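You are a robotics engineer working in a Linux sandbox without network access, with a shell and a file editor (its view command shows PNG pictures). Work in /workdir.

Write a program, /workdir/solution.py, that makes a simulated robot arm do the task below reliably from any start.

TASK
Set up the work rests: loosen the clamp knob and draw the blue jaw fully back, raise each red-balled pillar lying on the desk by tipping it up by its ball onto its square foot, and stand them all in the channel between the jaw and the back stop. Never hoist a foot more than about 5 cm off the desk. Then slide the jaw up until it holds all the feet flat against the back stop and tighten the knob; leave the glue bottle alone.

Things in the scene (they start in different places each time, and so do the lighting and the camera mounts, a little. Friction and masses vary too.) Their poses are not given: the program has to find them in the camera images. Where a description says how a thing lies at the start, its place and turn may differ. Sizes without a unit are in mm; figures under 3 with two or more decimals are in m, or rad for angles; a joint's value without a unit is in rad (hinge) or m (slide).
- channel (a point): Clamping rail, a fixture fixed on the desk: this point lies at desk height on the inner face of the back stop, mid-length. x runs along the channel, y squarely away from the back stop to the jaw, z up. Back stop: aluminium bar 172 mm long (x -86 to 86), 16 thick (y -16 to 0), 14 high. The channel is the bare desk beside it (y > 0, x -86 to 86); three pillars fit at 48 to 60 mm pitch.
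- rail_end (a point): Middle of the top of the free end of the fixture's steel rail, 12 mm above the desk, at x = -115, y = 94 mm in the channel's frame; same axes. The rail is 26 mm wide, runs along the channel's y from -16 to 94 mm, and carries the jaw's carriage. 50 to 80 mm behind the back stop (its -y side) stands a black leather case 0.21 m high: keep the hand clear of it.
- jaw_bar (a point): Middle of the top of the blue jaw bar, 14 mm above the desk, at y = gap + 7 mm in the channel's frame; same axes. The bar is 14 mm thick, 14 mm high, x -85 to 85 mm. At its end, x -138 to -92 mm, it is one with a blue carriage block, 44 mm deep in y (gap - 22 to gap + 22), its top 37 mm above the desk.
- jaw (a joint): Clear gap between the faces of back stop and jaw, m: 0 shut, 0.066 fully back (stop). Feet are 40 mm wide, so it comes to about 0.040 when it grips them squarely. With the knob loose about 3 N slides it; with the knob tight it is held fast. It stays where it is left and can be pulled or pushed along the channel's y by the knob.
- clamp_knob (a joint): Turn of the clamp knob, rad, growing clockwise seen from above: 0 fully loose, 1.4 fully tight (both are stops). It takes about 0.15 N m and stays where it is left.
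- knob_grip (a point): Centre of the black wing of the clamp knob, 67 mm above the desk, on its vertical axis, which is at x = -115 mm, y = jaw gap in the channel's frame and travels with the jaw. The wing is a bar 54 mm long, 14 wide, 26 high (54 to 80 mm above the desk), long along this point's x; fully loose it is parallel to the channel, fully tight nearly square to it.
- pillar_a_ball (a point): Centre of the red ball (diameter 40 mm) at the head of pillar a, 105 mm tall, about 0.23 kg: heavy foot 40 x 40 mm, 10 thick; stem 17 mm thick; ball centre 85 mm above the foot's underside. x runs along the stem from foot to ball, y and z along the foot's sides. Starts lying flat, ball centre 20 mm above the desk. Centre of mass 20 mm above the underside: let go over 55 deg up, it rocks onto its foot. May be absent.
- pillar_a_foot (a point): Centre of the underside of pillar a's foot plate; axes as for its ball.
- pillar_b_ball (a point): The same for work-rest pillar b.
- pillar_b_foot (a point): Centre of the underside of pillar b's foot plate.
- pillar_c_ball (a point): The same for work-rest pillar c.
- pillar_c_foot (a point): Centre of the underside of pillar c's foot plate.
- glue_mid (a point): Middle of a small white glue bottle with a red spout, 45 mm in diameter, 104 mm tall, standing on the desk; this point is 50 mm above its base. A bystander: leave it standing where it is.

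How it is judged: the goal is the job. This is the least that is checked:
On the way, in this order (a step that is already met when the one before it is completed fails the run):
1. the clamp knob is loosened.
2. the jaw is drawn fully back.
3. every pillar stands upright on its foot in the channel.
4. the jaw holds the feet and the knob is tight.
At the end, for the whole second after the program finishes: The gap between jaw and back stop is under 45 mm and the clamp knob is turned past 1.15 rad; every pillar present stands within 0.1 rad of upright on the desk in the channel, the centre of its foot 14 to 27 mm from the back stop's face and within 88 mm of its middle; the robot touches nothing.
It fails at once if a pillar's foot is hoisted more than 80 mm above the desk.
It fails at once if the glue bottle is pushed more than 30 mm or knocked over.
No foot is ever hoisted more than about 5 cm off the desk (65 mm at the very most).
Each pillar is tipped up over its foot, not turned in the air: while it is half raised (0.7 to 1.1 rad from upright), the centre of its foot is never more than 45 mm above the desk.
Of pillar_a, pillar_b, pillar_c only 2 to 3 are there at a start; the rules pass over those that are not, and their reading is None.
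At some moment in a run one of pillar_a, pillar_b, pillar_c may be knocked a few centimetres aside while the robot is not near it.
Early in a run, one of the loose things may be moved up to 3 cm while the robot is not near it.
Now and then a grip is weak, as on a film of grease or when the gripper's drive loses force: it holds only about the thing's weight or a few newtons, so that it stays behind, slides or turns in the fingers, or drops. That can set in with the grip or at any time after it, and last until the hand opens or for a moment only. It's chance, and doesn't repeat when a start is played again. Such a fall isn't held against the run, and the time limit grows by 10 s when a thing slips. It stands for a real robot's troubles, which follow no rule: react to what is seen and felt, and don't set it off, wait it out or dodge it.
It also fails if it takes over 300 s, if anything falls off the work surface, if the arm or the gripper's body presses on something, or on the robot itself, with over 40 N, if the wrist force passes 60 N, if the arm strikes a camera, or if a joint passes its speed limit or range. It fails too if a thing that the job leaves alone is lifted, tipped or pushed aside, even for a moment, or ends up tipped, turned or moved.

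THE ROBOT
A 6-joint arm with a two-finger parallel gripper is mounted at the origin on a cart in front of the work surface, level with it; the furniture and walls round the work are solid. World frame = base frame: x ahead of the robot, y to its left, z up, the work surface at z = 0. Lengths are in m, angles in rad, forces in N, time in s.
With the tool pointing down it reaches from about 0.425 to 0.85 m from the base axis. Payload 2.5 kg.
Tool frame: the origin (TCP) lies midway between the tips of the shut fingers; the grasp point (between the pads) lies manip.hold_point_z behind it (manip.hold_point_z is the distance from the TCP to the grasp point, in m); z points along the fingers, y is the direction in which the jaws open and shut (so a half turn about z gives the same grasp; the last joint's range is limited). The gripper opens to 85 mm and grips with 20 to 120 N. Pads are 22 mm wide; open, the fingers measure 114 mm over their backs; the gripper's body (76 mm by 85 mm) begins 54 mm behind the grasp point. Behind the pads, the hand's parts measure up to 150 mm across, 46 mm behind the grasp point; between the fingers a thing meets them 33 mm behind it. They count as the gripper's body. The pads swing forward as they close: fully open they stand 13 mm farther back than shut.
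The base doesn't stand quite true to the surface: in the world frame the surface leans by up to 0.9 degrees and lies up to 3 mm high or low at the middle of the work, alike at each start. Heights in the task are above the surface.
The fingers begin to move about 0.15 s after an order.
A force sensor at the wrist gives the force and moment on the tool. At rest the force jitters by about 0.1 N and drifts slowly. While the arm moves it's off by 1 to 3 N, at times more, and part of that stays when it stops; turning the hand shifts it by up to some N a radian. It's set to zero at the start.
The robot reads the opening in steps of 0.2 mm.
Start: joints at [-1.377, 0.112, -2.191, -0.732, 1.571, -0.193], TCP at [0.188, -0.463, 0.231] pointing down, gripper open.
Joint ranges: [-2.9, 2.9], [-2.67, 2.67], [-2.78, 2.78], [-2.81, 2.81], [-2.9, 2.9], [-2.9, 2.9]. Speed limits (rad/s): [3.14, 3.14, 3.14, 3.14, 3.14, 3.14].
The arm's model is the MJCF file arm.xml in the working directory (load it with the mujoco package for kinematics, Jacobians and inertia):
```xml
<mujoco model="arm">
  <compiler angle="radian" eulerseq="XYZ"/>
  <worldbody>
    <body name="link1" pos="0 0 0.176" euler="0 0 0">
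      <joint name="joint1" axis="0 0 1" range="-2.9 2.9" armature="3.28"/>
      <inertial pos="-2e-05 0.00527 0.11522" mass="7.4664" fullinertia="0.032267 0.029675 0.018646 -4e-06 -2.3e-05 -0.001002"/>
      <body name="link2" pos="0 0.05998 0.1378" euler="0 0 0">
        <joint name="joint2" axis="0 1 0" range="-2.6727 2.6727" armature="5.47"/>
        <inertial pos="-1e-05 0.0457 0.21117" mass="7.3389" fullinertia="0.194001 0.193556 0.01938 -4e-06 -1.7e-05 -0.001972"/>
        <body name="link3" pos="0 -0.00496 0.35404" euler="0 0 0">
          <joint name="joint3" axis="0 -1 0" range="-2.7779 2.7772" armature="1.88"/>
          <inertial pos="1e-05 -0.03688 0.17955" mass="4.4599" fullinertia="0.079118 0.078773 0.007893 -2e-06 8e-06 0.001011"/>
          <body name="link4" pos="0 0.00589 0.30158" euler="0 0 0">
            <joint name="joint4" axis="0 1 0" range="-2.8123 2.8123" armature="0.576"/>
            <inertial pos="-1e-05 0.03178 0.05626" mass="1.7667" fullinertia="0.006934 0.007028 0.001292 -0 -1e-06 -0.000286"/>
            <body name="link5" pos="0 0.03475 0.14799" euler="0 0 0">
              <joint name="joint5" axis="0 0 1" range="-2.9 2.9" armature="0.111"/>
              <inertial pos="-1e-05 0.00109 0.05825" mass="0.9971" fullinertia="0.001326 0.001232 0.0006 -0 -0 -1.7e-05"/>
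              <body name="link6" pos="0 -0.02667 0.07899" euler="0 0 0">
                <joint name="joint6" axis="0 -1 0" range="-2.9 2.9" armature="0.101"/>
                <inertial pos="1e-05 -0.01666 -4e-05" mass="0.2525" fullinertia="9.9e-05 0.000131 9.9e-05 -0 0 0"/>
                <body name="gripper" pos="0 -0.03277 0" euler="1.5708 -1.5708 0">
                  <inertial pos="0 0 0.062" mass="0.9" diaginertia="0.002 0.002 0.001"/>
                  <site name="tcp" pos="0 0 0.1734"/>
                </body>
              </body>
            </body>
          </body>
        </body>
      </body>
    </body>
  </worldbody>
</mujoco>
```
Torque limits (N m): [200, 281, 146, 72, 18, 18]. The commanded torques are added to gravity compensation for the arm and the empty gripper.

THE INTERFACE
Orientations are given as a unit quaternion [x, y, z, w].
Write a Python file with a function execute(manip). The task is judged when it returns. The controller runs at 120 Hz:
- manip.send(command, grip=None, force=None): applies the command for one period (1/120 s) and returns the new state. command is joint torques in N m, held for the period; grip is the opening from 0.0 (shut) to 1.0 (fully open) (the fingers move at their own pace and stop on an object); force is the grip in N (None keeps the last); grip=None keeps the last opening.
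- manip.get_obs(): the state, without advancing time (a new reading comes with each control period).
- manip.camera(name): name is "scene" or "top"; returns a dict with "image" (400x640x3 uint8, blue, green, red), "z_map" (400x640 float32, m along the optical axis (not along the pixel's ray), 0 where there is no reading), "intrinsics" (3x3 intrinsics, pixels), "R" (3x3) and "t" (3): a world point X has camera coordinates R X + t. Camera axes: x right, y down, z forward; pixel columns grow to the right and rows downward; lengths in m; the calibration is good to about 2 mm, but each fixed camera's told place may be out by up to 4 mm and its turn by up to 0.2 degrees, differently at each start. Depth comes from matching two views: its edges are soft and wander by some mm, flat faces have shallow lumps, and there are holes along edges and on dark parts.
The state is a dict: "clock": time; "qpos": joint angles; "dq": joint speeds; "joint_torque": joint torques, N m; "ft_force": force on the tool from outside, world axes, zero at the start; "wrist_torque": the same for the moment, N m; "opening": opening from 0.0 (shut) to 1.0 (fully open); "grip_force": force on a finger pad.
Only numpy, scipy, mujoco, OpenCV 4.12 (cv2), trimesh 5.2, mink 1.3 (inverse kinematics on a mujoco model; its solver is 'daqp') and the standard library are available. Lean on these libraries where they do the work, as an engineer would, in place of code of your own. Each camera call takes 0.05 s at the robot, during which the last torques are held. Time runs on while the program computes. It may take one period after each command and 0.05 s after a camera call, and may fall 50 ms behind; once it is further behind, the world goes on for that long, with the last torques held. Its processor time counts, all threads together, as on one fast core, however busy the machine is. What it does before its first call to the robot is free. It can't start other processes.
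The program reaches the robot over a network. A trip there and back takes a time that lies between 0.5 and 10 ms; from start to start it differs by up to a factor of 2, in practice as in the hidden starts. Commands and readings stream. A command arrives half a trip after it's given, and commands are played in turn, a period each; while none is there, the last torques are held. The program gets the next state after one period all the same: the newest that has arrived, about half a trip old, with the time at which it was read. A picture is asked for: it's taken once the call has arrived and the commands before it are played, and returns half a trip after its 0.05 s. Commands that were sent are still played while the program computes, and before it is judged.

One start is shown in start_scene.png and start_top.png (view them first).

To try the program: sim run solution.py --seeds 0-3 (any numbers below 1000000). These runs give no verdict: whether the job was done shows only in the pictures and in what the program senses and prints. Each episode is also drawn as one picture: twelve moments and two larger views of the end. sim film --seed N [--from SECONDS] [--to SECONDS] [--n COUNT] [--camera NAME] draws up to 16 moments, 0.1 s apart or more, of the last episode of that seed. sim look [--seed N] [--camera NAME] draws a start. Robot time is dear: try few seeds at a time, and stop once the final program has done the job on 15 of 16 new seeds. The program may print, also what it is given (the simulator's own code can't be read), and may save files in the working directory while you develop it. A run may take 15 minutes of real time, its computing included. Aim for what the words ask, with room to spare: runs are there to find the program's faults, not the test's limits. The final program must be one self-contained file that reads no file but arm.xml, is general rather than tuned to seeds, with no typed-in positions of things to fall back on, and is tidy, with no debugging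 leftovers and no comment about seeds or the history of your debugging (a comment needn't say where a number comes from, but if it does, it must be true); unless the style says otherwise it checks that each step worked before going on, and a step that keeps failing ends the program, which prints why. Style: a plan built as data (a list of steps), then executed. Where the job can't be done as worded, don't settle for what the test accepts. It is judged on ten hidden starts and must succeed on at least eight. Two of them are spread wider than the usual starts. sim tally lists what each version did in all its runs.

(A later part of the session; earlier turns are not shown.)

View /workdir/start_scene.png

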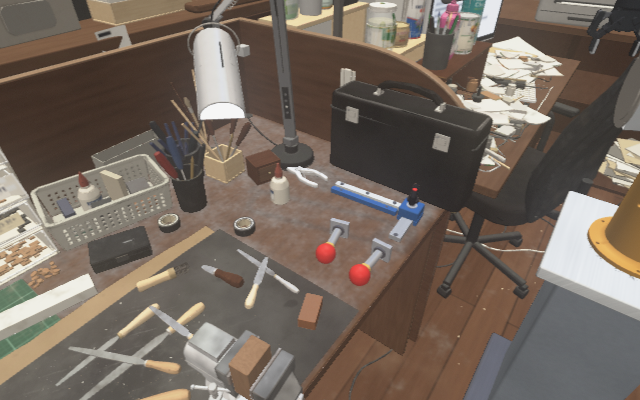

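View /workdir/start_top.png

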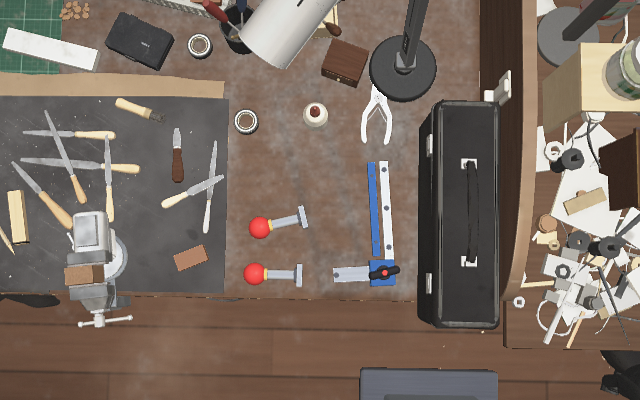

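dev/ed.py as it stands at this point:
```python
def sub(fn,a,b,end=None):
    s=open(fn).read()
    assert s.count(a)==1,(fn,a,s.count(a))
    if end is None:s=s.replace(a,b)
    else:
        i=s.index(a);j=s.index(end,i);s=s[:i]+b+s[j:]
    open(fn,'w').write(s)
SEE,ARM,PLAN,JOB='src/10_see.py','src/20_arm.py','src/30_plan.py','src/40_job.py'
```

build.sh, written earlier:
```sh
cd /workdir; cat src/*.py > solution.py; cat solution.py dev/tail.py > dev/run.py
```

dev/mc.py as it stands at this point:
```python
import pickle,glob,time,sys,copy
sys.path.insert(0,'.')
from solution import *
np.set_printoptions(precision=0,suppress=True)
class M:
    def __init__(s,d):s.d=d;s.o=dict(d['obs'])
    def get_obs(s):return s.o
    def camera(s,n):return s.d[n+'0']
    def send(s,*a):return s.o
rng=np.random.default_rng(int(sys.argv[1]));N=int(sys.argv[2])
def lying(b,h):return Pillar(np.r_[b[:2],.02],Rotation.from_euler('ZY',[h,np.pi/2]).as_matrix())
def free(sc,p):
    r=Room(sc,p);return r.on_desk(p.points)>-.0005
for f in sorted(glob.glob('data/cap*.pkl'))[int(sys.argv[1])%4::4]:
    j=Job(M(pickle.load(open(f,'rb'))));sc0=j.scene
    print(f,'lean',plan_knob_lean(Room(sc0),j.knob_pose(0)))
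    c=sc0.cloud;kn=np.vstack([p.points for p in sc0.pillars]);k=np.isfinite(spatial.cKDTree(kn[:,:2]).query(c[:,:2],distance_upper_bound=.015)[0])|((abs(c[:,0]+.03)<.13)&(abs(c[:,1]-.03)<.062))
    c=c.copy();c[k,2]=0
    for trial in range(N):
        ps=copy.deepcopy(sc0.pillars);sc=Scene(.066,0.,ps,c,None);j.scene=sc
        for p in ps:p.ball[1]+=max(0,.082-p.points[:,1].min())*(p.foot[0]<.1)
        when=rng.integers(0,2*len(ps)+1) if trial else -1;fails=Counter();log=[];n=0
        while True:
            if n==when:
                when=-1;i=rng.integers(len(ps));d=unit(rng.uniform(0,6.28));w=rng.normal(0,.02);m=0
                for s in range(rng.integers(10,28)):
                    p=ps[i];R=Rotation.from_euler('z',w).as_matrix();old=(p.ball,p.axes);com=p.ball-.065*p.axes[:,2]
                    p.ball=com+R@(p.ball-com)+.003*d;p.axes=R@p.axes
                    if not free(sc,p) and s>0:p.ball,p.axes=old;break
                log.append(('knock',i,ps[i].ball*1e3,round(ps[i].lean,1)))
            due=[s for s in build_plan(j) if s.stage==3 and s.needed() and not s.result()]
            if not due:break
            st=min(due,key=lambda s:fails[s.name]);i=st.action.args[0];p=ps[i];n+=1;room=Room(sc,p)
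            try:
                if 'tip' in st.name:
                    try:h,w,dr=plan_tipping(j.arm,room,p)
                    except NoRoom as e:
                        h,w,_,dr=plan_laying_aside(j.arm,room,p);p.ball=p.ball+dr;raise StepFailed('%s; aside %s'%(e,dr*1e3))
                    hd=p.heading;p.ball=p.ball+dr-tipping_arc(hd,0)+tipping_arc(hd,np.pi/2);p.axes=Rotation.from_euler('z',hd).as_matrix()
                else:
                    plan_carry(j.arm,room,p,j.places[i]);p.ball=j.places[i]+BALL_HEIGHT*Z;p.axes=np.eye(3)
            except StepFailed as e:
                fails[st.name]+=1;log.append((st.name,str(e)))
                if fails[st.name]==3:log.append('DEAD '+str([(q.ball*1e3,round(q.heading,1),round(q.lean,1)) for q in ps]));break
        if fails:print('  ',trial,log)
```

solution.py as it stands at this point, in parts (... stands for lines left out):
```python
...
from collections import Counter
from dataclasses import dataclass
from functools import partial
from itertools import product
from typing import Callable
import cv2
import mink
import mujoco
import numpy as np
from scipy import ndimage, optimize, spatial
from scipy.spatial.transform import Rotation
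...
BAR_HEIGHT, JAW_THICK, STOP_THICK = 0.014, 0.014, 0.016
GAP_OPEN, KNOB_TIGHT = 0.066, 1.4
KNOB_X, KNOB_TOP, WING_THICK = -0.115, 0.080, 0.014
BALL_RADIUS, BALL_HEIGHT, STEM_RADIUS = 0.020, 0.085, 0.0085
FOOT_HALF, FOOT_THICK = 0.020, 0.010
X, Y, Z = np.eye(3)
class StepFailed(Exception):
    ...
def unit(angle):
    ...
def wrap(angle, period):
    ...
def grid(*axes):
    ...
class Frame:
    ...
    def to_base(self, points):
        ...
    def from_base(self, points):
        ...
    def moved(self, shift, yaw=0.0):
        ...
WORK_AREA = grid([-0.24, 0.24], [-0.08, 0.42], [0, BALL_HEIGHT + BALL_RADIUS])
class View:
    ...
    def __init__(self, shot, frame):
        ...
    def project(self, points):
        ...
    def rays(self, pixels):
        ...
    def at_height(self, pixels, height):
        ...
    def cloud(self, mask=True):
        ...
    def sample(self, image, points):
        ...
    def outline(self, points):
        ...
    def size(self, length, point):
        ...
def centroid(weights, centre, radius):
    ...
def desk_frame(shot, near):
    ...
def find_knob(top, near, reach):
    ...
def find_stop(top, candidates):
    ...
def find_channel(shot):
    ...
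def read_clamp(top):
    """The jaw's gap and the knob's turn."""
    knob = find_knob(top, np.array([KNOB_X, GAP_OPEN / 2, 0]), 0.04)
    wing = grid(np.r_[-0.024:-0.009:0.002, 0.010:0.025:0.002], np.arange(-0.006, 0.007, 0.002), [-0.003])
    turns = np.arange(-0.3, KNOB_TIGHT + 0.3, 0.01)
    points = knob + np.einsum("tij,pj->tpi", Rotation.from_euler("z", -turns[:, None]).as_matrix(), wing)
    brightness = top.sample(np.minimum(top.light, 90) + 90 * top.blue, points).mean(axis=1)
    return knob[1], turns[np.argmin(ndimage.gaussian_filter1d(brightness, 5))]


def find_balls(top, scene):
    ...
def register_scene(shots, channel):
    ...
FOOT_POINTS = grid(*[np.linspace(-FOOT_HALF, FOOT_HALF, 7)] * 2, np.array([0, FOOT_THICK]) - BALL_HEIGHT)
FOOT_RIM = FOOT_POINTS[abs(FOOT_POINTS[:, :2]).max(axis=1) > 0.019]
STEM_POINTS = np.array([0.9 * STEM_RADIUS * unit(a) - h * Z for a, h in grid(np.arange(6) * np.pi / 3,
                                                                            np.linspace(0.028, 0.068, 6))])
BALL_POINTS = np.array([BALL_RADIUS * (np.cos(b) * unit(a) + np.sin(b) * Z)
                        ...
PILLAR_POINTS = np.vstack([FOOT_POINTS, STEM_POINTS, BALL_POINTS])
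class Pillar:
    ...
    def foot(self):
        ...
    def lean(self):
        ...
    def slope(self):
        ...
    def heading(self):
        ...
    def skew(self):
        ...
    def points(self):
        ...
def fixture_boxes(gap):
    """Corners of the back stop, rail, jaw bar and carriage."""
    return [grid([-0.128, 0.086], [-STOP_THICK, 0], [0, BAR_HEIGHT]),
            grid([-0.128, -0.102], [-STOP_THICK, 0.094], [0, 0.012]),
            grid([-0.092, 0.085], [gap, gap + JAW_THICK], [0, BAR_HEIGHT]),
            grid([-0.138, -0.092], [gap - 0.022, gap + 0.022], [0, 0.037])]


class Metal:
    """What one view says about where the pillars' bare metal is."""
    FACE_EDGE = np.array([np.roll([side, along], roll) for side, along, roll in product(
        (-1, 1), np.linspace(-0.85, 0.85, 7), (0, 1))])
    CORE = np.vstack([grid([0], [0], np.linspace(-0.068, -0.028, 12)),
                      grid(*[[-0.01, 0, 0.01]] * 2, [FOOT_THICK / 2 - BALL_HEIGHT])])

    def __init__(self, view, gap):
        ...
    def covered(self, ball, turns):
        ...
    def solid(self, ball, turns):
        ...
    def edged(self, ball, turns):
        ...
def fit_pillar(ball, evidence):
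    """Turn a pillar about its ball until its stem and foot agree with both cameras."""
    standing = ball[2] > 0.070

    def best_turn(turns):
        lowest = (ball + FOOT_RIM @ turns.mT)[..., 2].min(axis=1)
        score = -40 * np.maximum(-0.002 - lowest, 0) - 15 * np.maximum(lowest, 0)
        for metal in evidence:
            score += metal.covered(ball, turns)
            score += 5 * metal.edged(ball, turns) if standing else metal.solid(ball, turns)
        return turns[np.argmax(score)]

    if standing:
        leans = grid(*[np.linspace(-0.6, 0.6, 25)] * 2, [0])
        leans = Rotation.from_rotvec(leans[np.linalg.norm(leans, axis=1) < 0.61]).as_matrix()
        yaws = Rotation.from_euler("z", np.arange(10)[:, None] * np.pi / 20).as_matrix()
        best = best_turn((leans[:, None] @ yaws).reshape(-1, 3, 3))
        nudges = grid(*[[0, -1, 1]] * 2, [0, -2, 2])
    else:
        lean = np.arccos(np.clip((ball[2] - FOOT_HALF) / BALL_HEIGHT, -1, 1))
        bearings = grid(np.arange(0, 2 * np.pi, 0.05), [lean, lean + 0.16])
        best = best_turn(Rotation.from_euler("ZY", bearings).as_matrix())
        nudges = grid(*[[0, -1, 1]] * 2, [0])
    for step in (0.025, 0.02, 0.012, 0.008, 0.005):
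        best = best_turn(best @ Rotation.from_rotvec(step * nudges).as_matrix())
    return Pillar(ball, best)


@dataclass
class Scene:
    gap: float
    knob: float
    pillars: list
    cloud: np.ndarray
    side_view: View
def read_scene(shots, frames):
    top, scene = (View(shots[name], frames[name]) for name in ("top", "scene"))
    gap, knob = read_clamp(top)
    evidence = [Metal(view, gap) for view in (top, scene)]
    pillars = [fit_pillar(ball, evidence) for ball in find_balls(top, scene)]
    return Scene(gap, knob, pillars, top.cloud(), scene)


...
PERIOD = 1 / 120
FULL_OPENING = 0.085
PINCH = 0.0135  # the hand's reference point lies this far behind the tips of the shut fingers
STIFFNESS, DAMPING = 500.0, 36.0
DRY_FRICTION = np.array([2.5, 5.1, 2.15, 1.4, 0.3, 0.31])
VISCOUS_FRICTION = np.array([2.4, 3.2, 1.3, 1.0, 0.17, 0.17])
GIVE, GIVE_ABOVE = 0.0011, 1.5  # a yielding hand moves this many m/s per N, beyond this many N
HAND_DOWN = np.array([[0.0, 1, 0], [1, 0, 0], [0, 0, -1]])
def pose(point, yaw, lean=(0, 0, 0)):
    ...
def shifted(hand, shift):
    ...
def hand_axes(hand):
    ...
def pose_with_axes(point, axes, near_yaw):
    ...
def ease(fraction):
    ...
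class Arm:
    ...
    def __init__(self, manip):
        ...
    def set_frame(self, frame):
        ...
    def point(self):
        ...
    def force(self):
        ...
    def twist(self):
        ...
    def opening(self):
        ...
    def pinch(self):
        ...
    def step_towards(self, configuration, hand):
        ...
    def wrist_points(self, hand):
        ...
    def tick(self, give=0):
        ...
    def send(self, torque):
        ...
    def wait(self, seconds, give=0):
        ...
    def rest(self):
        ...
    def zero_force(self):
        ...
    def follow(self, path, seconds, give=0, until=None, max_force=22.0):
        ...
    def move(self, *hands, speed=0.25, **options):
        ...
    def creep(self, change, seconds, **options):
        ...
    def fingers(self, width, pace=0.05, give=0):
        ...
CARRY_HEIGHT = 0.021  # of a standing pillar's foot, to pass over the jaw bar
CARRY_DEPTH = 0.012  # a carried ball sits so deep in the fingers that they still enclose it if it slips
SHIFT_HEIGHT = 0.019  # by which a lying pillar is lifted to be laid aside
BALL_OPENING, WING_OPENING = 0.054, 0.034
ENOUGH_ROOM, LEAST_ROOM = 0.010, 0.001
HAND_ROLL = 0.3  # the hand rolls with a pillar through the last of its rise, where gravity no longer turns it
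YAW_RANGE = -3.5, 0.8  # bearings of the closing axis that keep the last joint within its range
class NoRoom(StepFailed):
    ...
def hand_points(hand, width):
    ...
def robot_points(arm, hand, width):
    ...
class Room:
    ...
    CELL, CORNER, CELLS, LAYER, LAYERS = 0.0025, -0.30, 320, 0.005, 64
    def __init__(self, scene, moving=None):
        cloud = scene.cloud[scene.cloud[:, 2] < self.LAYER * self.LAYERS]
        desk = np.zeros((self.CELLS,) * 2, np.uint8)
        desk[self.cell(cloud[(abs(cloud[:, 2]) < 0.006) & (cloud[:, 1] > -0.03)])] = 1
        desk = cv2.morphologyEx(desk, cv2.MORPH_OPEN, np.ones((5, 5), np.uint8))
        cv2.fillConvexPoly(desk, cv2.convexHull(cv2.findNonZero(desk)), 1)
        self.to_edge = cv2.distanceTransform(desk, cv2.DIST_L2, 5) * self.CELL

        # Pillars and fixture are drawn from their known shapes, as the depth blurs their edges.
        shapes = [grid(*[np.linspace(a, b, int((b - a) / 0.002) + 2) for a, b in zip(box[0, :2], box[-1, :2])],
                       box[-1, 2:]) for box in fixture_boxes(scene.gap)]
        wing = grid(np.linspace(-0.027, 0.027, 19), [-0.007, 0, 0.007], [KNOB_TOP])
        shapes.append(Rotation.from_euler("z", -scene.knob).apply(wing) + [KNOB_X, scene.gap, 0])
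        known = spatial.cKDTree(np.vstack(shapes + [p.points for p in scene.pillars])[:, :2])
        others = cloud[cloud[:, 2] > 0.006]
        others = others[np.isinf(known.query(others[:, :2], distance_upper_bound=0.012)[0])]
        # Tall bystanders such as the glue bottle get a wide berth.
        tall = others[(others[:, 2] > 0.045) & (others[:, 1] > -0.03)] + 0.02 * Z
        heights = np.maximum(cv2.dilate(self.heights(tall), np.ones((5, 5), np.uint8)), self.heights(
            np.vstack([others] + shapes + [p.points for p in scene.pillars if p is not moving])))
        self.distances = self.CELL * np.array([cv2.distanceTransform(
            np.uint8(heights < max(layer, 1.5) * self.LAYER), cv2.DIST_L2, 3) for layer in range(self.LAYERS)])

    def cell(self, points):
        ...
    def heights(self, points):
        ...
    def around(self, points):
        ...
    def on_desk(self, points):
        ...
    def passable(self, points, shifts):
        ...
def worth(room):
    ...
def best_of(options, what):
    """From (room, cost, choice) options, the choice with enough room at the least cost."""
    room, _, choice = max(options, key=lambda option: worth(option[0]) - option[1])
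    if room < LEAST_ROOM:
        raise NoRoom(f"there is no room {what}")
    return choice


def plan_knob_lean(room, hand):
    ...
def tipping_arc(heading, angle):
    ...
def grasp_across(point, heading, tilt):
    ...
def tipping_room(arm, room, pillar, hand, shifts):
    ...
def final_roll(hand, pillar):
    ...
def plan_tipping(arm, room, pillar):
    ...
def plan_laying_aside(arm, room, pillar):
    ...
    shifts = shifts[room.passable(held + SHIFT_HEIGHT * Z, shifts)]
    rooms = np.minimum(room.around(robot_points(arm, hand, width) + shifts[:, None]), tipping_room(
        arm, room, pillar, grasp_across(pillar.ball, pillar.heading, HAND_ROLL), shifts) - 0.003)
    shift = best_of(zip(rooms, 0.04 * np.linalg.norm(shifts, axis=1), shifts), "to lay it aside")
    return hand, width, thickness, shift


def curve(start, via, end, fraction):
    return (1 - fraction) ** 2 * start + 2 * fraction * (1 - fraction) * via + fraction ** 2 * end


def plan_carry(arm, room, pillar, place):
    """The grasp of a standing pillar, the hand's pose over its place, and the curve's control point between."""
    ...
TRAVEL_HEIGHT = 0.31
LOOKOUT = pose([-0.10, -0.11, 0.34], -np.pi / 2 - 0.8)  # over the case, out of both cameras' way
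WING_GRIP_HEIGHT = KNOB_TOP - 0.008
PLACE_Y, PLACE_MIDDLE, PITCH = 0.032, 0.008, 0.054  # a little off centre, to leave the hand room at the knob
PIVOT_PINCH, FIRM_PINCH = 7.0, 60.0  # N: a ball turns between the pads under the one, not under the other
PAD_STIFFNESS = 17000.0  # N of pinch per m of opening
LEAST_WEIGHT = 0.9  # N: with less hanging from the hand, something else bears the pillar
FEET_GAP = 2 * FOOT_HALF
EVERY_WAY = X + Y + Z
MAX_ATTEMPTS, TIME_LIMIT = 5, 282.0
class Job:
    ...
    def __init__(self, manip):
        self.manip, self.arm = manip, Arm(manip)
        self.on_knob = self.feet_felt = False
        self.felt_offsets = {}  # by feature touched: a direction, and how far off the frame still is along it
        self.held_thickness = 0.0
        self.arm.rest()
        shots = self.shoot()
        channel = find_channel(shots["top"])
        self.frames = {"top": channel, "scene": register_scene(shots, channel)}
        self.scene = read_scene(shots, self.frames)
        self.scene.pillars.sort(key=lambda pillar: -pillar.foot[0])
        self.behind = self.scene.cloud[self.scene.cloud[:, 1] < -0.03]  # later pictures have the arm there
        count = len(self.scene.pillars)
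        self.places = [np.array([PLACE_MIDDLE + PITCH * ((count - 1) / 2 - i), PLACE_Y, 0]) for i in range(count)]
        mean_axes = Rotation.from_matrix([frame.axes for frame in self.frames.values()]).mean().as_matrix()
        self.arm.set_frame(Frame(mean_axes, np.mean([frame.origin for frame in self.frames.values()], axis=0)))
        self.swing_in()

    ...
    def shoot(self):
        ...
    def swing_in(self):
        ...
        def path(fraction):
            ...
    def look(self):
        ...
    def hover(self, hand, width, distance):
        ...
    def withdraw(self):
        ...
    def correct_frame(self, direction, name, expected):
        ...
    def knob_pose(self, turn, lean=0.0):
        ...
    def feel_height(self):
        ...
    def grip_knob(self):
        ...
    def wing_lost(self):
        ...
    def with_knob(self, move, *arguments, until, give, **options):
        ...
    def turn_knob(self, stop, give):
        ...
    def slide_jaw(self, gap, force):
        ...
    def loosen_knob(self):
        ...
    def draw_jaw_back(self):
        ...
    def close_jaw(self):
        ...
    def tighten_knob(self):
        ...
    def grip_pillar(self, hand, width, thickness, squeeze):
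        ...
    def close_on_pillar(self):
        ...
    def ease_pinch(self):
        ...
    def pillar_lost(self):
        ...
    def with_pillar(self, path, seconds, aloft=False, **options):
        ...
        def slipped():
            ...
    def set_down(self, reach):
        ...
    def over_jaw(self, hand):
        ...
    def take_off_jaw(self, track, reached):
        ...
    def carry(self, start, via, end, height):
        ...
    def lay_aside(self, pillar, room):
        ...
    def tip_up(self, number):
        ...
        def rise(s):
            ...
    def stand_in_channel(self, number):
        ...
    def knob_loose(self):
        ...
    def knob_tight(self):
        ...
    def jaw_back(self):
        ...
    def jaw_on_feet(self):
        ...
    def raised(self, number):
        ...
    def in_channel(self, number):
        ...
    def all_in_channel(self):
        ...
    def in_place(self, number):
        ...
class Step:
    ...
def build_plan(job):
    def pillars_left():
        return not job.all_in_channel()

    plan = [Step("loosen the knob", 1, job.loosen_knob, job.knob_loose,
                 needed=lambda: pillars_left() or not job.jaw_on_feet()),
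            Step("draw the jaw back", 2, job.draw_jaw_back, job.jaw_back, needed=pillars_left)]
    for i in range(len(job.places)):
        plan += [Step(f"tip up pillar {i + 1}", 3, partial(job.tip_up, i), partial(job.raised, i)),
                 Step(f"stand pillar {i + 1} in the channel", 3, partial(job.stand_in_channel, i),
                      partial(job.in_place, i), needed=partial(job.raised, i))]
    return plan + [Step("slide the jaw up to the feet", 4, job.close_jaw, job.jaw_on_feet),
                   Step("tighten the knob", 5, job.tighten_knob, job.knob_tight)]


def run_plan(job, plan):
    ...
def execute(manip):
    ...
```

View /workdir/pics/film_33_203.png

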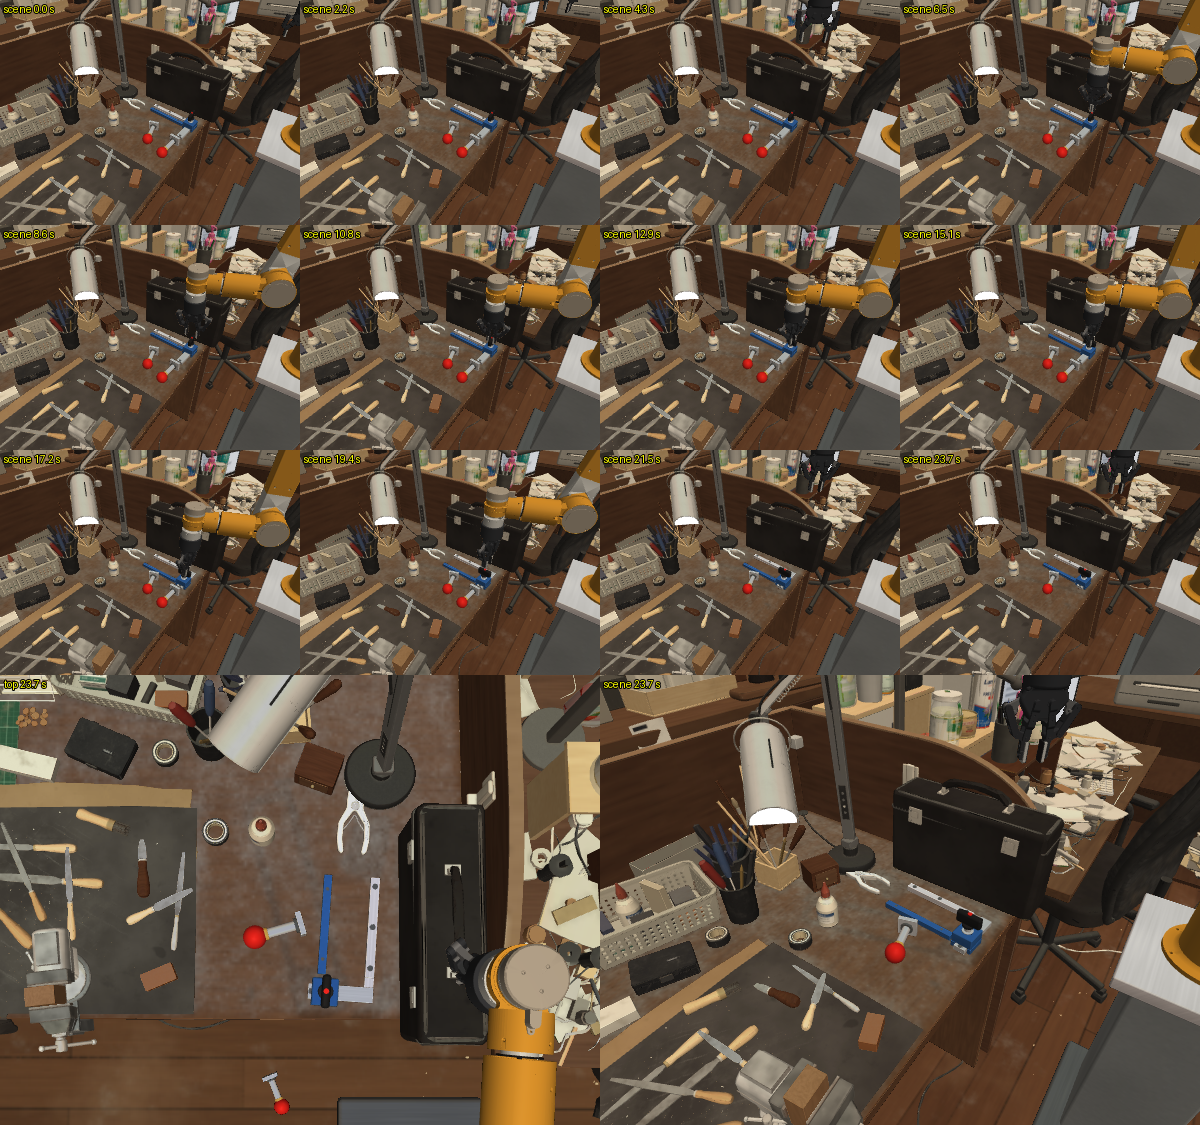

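```bash
cd /workdir; sim film --seed 203 --from 19.4 --to 21.4 --n 16 --camera top; sim film --seed 203 --from 19.4 --to 21.4 --n 16 --camera scene; sim tally | tail -3
```

View /workdir/pics/part_5_203.png

View /workdir/pics/part_6_203.png

```text
picture: /workdir/pics/part_5_203.png
picture: /workdir/pics/part_6_203.png
version 8, dev/x.py: 2 runs, on seeds 1,3; peak wrist force 20 N, highest fall 2 mm, largest shift of a thing to be left alone 0 mm
version 9, dev/run.py: 4 runs, on seeds 100-103; peak wrist force 22 N, highest fall 0 mm, largest shift of a thing to be left alone 0 mm
version 10, solution.py as it stands: 4 runs, on seeds 200-203; peak wrist force 20 N, highest fall 689 mm, largest shift of a thing to be left alone 0 mm
```

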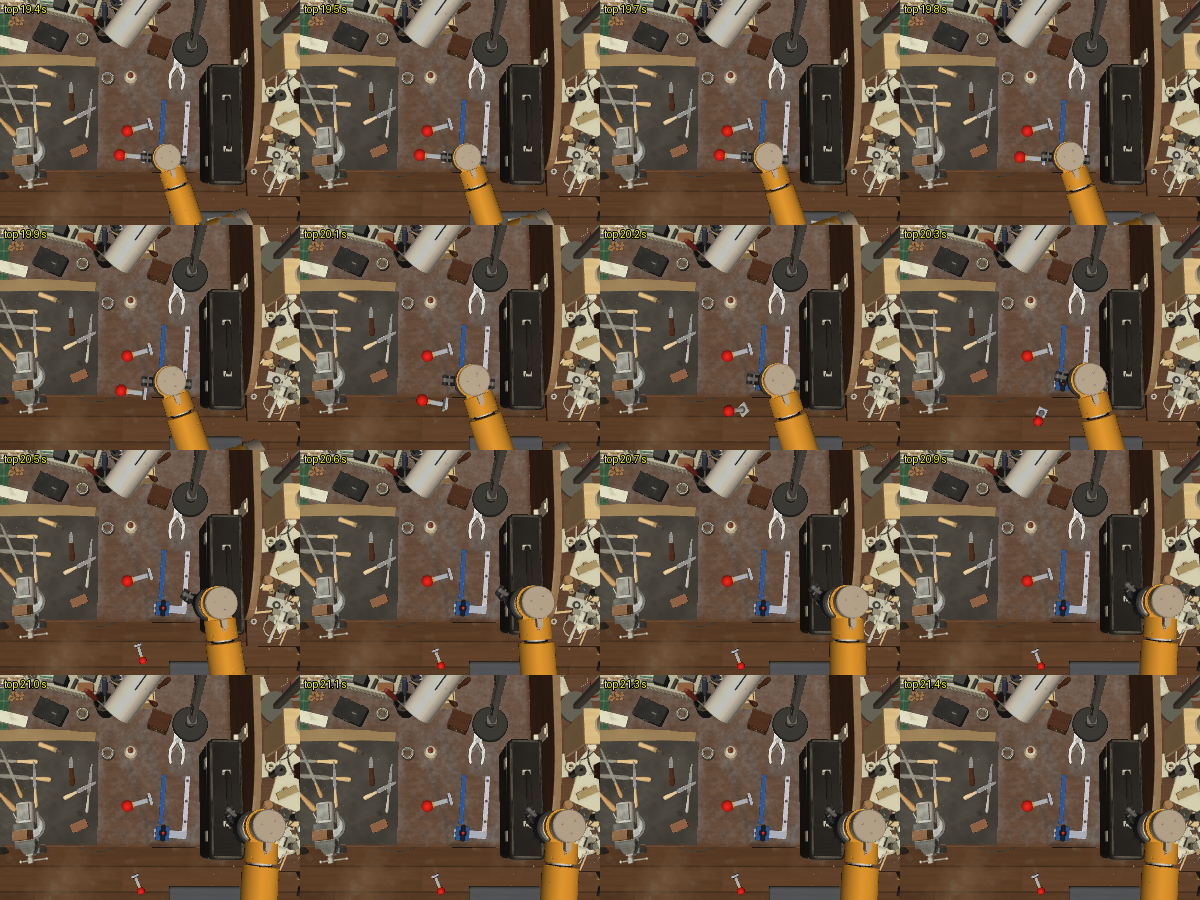

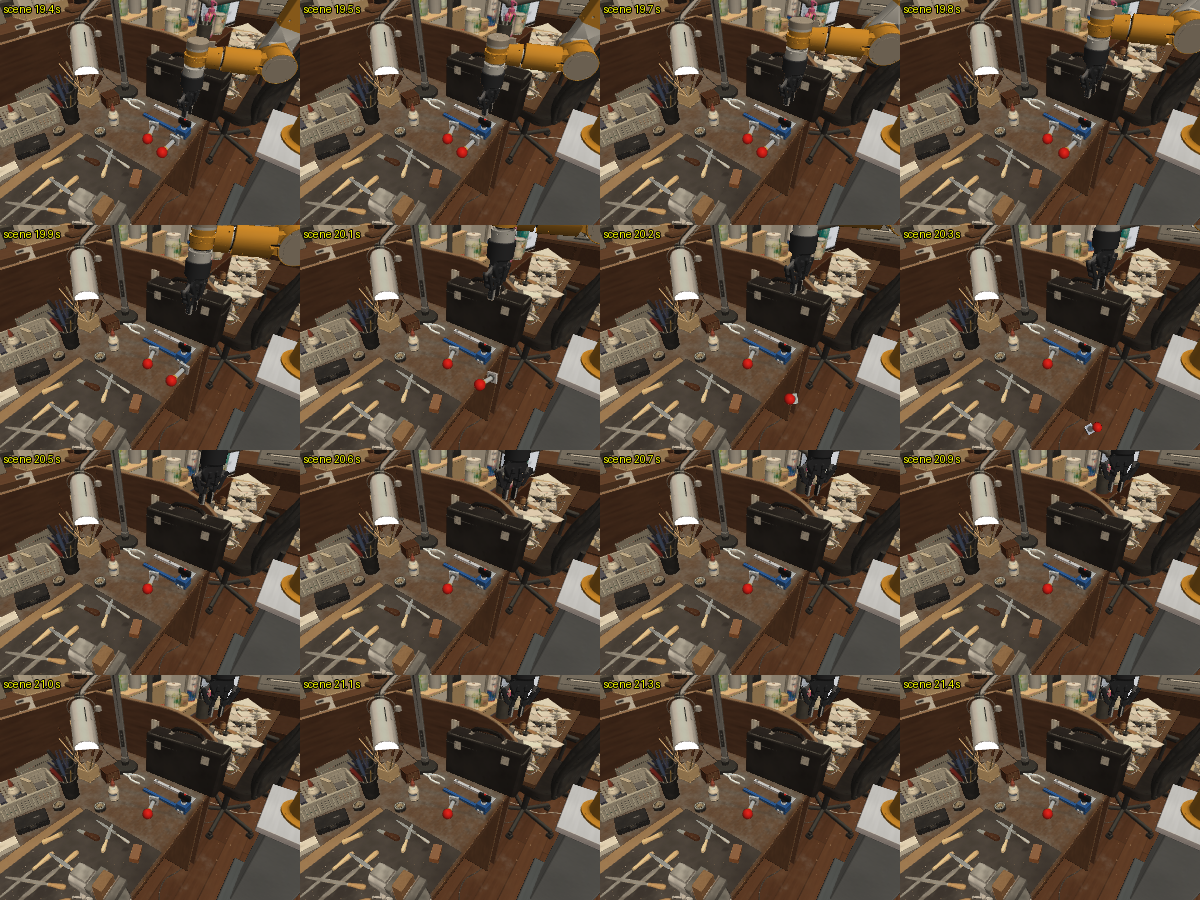

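```bash
cd /workdir; sim run solution.py --seeds 204-207 > data/f2.txt; grep -vE "^ +[0-9.]+ s  |printed|drawn" data/f2.txt
```

```text
seed 204: ran (113.87 s, 1.98 s of it while the program computed)
  peaks (forces smoothed over 0.04 s; joint_speed as a share of its limit): {'wrist_N': 20.22, 'joint_speed': 0.62}
    Done: 3 pillars clamped, gap 40.2 mm, knob at 1.41 rad.
seed 205: ran (86.89 s, 1.26 s of it while the program computed)
  peaks (forces smoothed over 0.04 s; joint_speed as a share of its limit): {'wrist_N': 20.31, 'joint_speed': 0.62}
    Done: 2 pillars clamped, gap 40.3 mm, knob at 1.40 rad.
seed 206: ran (72.58 s, 1.44 s of it while the program computed)
  peaks (forces smoothed over 0.04 s; joint_speed as a share of its limit): {'wrist_N': 19.58, 'joint_speed': 0.57}
    Stopped: 2 of the 3 pillars are to be seen.
seed 207: ran (99.37 s, 1.68 s of it while the program computed)
  peaks (forces smoothed over 0.04 s; joint_speed as a share of its limit): {'wrist_N': 20.78, 'joint_speed': 0.63}
             failed: its place in the channel is taken
             failed: its place in the channel is taken
    Done: 2 pillars clamped, gap 40.2 mm, knob at 1.41 rad.
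4 run
```

View /workdir/pics/film_36_206.png

```bash
cd /workdir; sed -n '/seed 206/,$p' data/f2.txt
```

```text
The path /workdir/pics/film_36_206.png does not exist. Please provide a valid path.
```

```text
seed 206: ran (72.58 s, 1.44 s of it while the program computed)
  peaks (forces smoothed over 0.04 s; joint_speed as a share of its limit): {'wrist_N': 19.58, 'joint_speed': 0.57}
  printed:
      3.8 s  loosen the knob
     13.8 s  draw the jaw back
     20.1 s  tip up pillar 1
     33.6 s  stand pillar 1 in the channel
     45.1 s  tip up pillar 2
     58.2 s  stand pillar 2 in the channel
    Stopped: 2 of the 3 pillars are to be seen.
seed 207: ran (99.37 s, 1.68 s of it while the program computed)
  peaks (forces smoothed over 0.04 s; joint_speed as a share of its limit): {'wrist_N': 20.78, 'joint_speed': 0.63}
  printed:
      3.9 s  loosen the knob
     14.1 s  draw the jaw back
     20.6 s  tip up pillar 1
     35.5 s  stand pillar 1 in the channel
     47.1 s  tip up pillar 2
     59.9 s  stand pillar 2 in the channel
             failed: its place in the channel is taken
     60.4 s  stand pillar 1 in the channel
             failed: its place in the channel is taken
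     60.8 s  stand pillar 1 in the channel
     72.1 s  stand pillar 2 in the channel
     83.5 s  slide the jaw up to the feet
     91.7 s  tighten the knob
    Done: 2 pillars clamped, gap 40.2 mm, knob at 1.41 rad.
seed 204 drawn, picture: /workdir/pics/film_37_204.png
seed 205 drawn, picture: /workdir/pics/film_37_205.png
seed 206 drawn, picture: /workdir/pics/film_37_206.png
seed 207 drawn, picture: /workdir/pics/film_37_207.png
4 run
```

View /workdir/pics/film_37_206.png

View /workdir/pics/film_37_207.png

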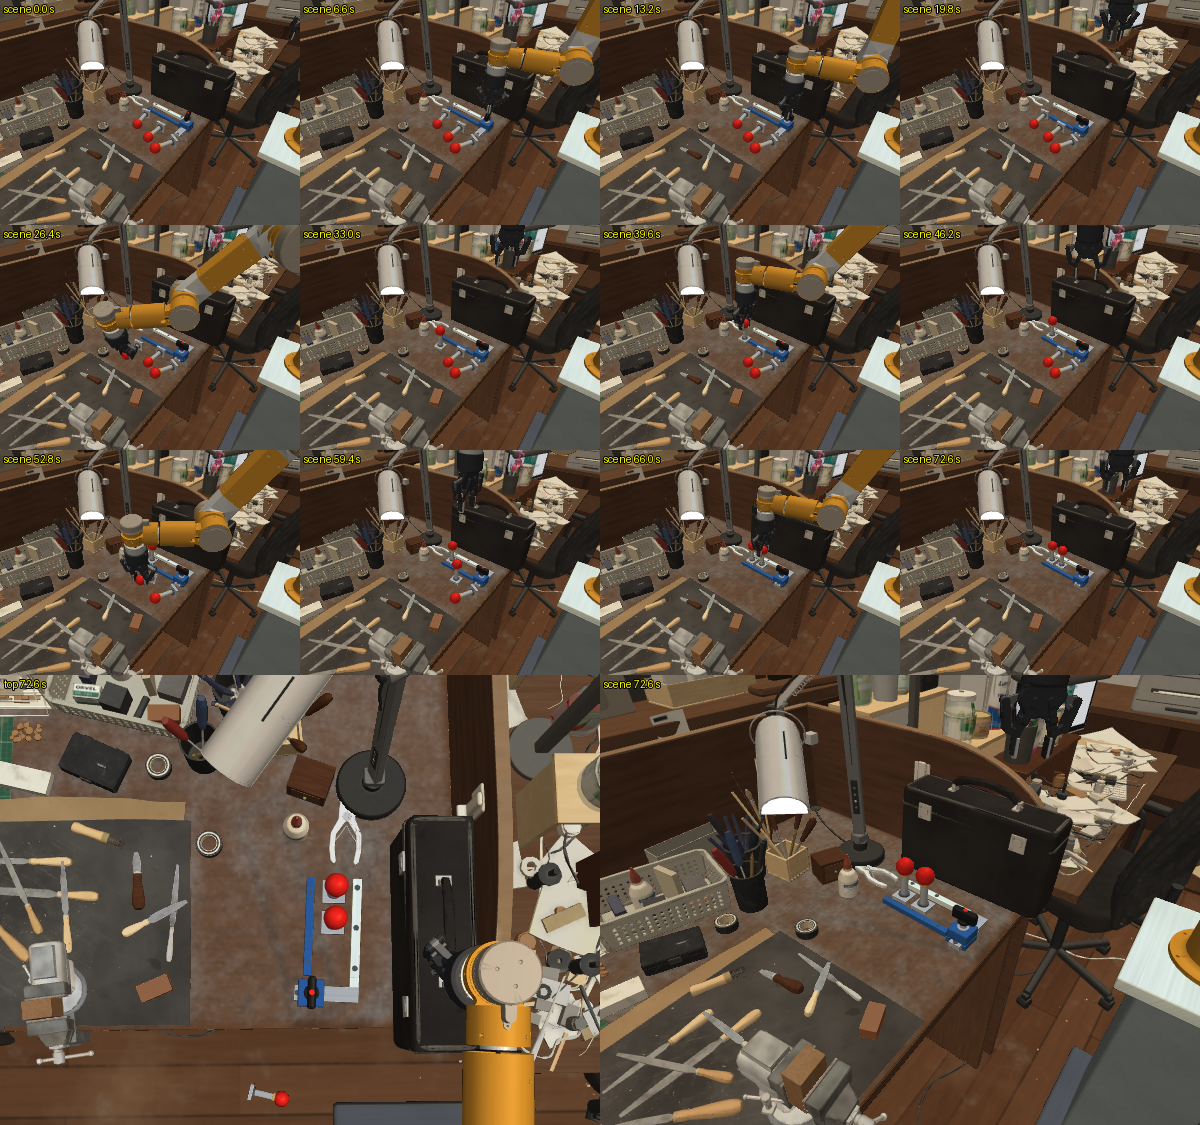

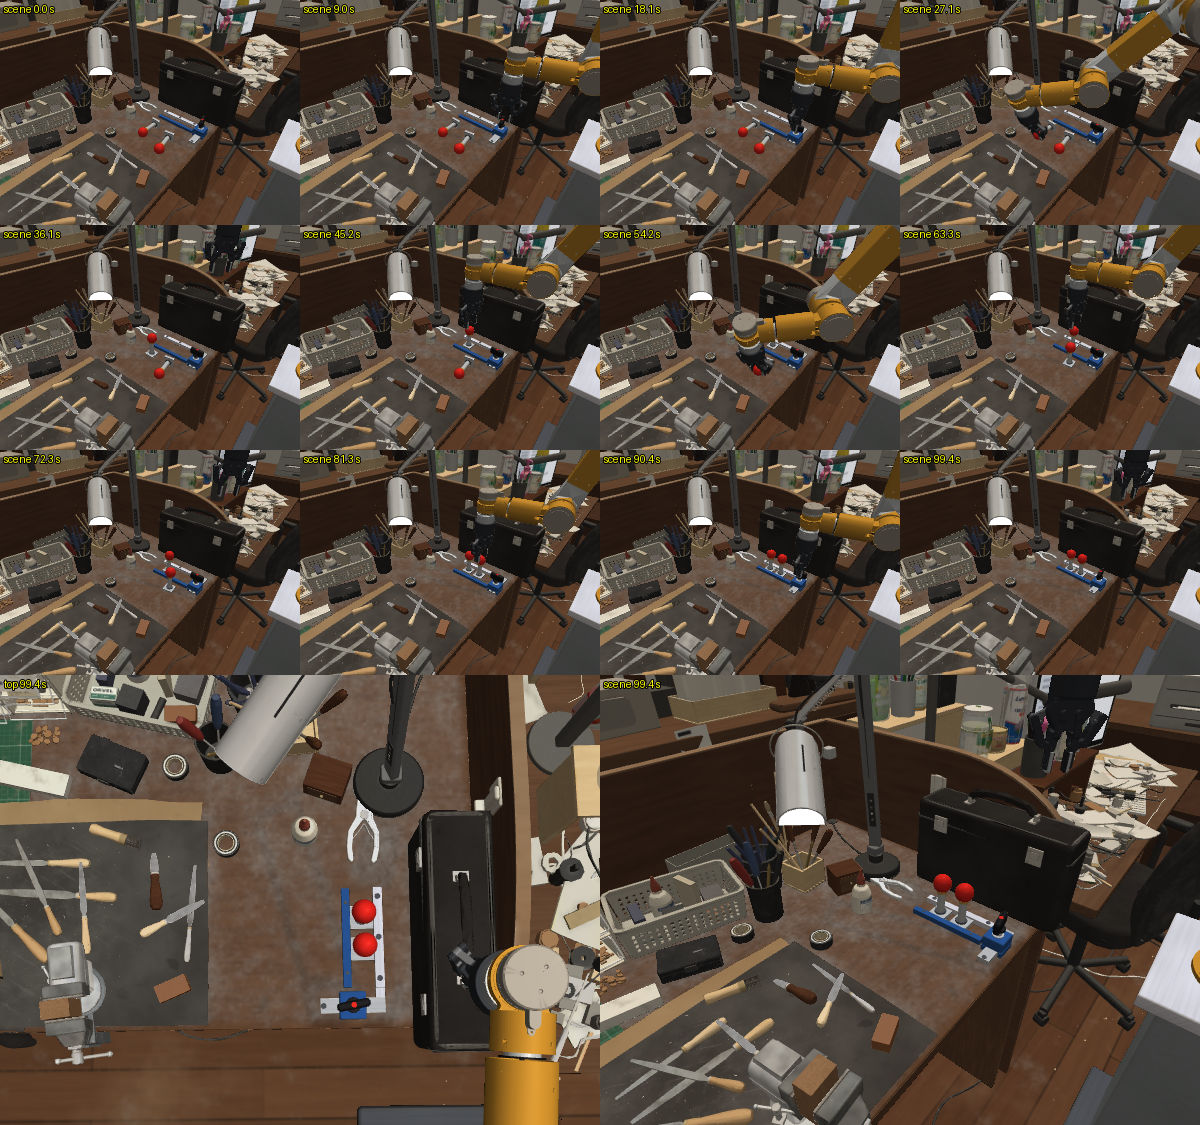

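```bash
cd /workdir; sim film --seed 206 --from 59.5 --to 66 --n 16 --camera scene
```

View /workdir/pics/part_7_206.png

```text
picture: /workdir/pics/part_7_206.png
```

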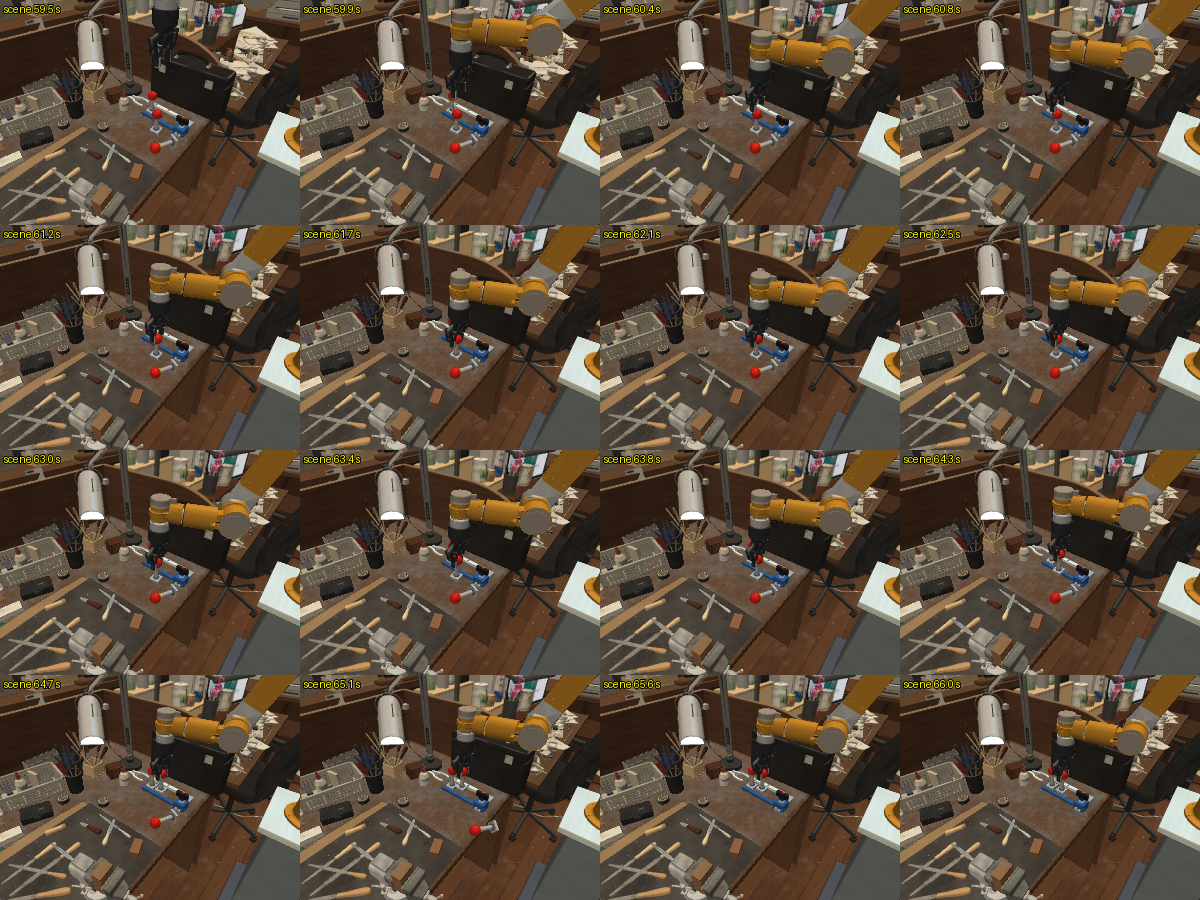

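```bash
cd /workdir; cat > dev/e11.py <<'E'
from ed import *
sub(SEE,"    cloud: np.ndarray\n","    cloud: np.ndarray  # all else that the top camera sees\n")
sub(SEE,"    return Scene(gap, knob, pillars, top.cloud(), scene)",'''    known = [top.outline(shape) for shape in [*fixture_boxes(gap), wing_points(gap, knob), *(p.points for p in pillars)]]
    smeared = cv2.dilate(np.uint8(np.any(known, axis=0)), cv2.getStructuringElement(cv2.MORPH_ELLIPSE, (15, 15)))
    return Scene(gap, knob, pillars, top.cloud(smeared == 0), scene)''')
sub(SEE,"    known = [top.outline(shape) for shape in [*fixture_boxes(gap), wing_points(gap, knob), *(p.points for p in pillars)]]\n    smeared = cv2.dilate(np.uint8(np.any(known, axis=0)),",
"    shapes = [*fixture_boxes(gap), wing_points(gap, knob), *(pillar.points for pillar in pillars)]\n    known = np.uint8(np.any([top.outline(shape) for shape in shapes], axis=0))\n    smeared = cv2.dilate(known,")
sub(SEE,"class Metal:",'''def wing_points(gap, knob):
    wing = grid(np.linspace(-0.027, 0.027, 19), np.array([-0.5, 0, 0.5]) * WING_THICK, [KNOB_TOP])
    return Rotation.from_euler("z", -knob).apply(wing) + [KNOB_X, gap, 0]


class Metal:''')
sub(PLAN,"        wing = grid(",'''        shapes += [wing_points(scene.gap, scene.knob)] + [p.points for p in scene.pillars if p is not moving]
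        # Tall bystanders such as the glue bottle get a wide berth.
        tall = self.heights(cloud[(cloud[:, 2] > 0.045) & (cloud[:, 1] > -0.03)] + 0.02 * Z)
        heights = np.maximum(cv2.dilate(tall, np.ones((5, 5), np.uint8)),
                             self.heights(np.vstack([cloud[cloud[:, 2] > 0.006], *shapes])))
''',"        self.distances =")
sub(PLAN,"def curve(",'''def working_order(pillars, places):
    """Numbers of the pillars, those next to the desk's front edge first (a knock could send them over it),
    except that a pillar waits for one whose foot lies in its way past the carriage."""
    def way_is_free(i):
        spot = pillars[i].foot[:2] - FOOT_HALF * unit(pillars[i].heading)[:2]
        spot[1] = max(spot[1], 0.125)
        gate = [max(spot[0], -0.058), 0.10]
        way = np.vstack([np.linspace(spot, gate, 10), np.linspace(gate, places[i][:2], 10)])
        return all(spatial.distance.cdist(way, pillars[k].points[:, :2]).min() > 0.030 for k in left if k != i)

    left, order = sorted(range(len(pillars)), key=lambda i: pillars[i].foot[0]), []
    while left:
        order.append(next(filter(way_is_free, left), left[-1]))
        left.remove(order[-1])
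    return order


def curve(''')
sub(JOB,"    for i in range(len(job.places)):\n","    for i in working_order(job.scene.pillars, job.places):\n")
sub(JOB,"key=lambda pillar: -pillar.foot[0])","key=lambda pillar: pillar.foot[0])")
sub(JOB,"PITCH * ((count - 1) / 2 - i)","PITCH * (i - (count - 1) / 2)")
sub('dev/mc.py',"    c=c.copy();c[k,2]=0\n","    order=working_order(sc0.pillars,j.places);print('  order',order,[round(p.foot[0]*1e3) for p in sc0.pillars])\n")
sub('dev/mc.py',"        when=rng","        plan=[s for s in build_plan(j) if s.stage==3];last=0;when=rng")
sub('dev/mc.py',"due=[s for s in build_plan(j) if s.stage==3 and s.needed() and not s.result()]","due=[k for k,s in enumerate(plan) if s.needed() and not s.result()]")
sub('dev/mc.py',"st=min(due,key=lambda s:fails[s.name]);","last=min(due,key=lambda k:(blk[k],(k-last)%len(plan)));st=plan[last];")
sub('dev/mc.py',"fails=Counter();","fails=Counter();blk=Counter();")
sub('dev/mc.py',"                fails[st.name]+=1;","                fails[st.name]+=1;blk[last]+=isinstance(e,NoRoom);")
sub('dev/mc.py',"if fails[st.name]==3:","if blk[last]==3 or n>30:")
sub('dev/mc.py',"        if fails:","            else:blk.clear()\n        if fails:")
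E
PYTHONPATH=dev python dev/e11.py; sh build.sh; for i in 0 1 2 3; do OMP_NUM_THREADS=1 python dev/mc.py $i 20 > data/mc$i.txt 2>&1 & done; wait; cat data/mc?.txt | sed 's/np.float64//g;s/np.int64//g;s/array//g;s/there is no room/NR/g;s/ in the channel//g;s/pillar //g' | cut -c1-520
```

```text
data/cap00.pkl lean 0.0
  order [0, 1] [-67, 17]
data/cap04.pkl lean 0.0
  order [0, 1] [-59, 69]
data/cap08.pkl lean 0.0
  order [0, 1, 2] [-25, 32, 108]
   3 [('knock', (1), ([ 71., 168.,  20.]), (1.5)), ('tip up 2', 'NR for the fingers round the ball; aside [-16.  64.   0.]')]
   10 [('knock', (2), ([140., 122.,  20.]), (1.6)), ('tip up 3', 'NR for the fingers round the ball; aside [-32. 112.   0.]')]
   13 [('knock', (2), ([164., 140.,  20.]), (1.6)), ('tip up 3', 'NR for the fingers round the ball; aside [-112.   96.    0.]')]
   19 [('knock', (2), ([167., 145.,  20.]), (1.6)), ('tip up 3', 'NR for the fingers round the ball; aside [-64.  80.   0.]')]
data/cap01.pkl lean 0.0
  order [0, 1] [-51, 22]
data/cap05.pkl lean 0.28
  order [0, 2, 1] [-116, -30, 22]
   9 [('knock', (1), ([ -6., 267.,  20.]), (1.5)), ('tip up 3', 'NR for the fingers round the ball; aside [64. 32.  0.]')]
   19 [('knock', (2), ([  0., 187.,  20.]), (1.6)), ('tip up 3', 'NR for the fingers round the ball; aside [64. 48.  0.]')]
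data/cap09.pkl lean 0.0
  order [0, 1] [-77, 3]
   15 [('knock', (0), ([-4., 22., 85.]), (0.0)), ('stand 2', 'its place is taken')]
data/cap02.pkl lean 0.0
  order [0, 1, 2] [-107, 14, 81]
data/cap06.pkl lean 0.0
  order [1, 0, 2] [-89, -31, 79]
   6 [('knock', (0), ([-49., 221.,  20.]), (1.5)), ('tip up 2', 'NR for the fingers round the ball; aside [ 96. 160.   0.]')]
   9 [('knock', (2), ([129., 173.,  20.]), (1.6)), ('tip up 3', 'NR for the fingers at its ball, stem or foot'), ('tip up 3', 'NR for the fingers at its ball, stem or foot'), ('tip up 3', 'NR for the fingers at its ball, stem or foot'), 'DEAD [(([-46.,  32.,  85.]), (0.0), (0.0)), (([ 8., 32., 85.]), (0.0), (0.0)), (([129., 173.,  20.]), (1.6), (1.6))]']
data/cap10.pkl lean 0.0
  order [1, 0, 2] [-116, -33, 54]
data/cap03.pkl lean 0.0
  order [1, 0] [-90, -32]
data/cap07.pkl lean 0.0
  order [2, 1, 0] [-118, -42, 8]
   3 [('knock', (1), ([-22., 240.,  20.]), (1.5)), ('tip up 3', 'NR for the fingers round the ball; aside [48. 48.  0.]')]
   14 [('knock', (1), ([-28.,  36.,  85.]), (0.0)), ('stand 1', 'its place is taken')]
   19 [('knock', (1), ([-86., 206.,  20.]), (1.5)), ('tip up 2', 'NR for the fingers round the ball; aside [48. 32.  0.]')]
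data/cap11.pkl lean 0.12
  order [0, 1, 2] [-106, -21, 106]
   7 [('knock', (2), ([131., 208.,  20.]), (1.5)), ('tip up 3', 'NR for the fingers at its ball, stem or foot'), ('tip up 3', 'NR for the fingers at its ball, stem or foot'), ('tip up 3', 'NR for the fingers at its ball, stem or foot'), 'DEAD [(([-46.,  32.,  85.]), (0.0), (0.0)), (([ 8., 32., 85.]), (0.0), (0.0)), (([131., 208.,  20.]), (1.8), (1.5))]']
   17 [('knock', (1), ([-68., 170.,  20.]), (1.5)), ('stand 1', 'other things bar the way to the channel'), ('tip up 2', 'NR for the fingers at its ball, stem or foot')]
```

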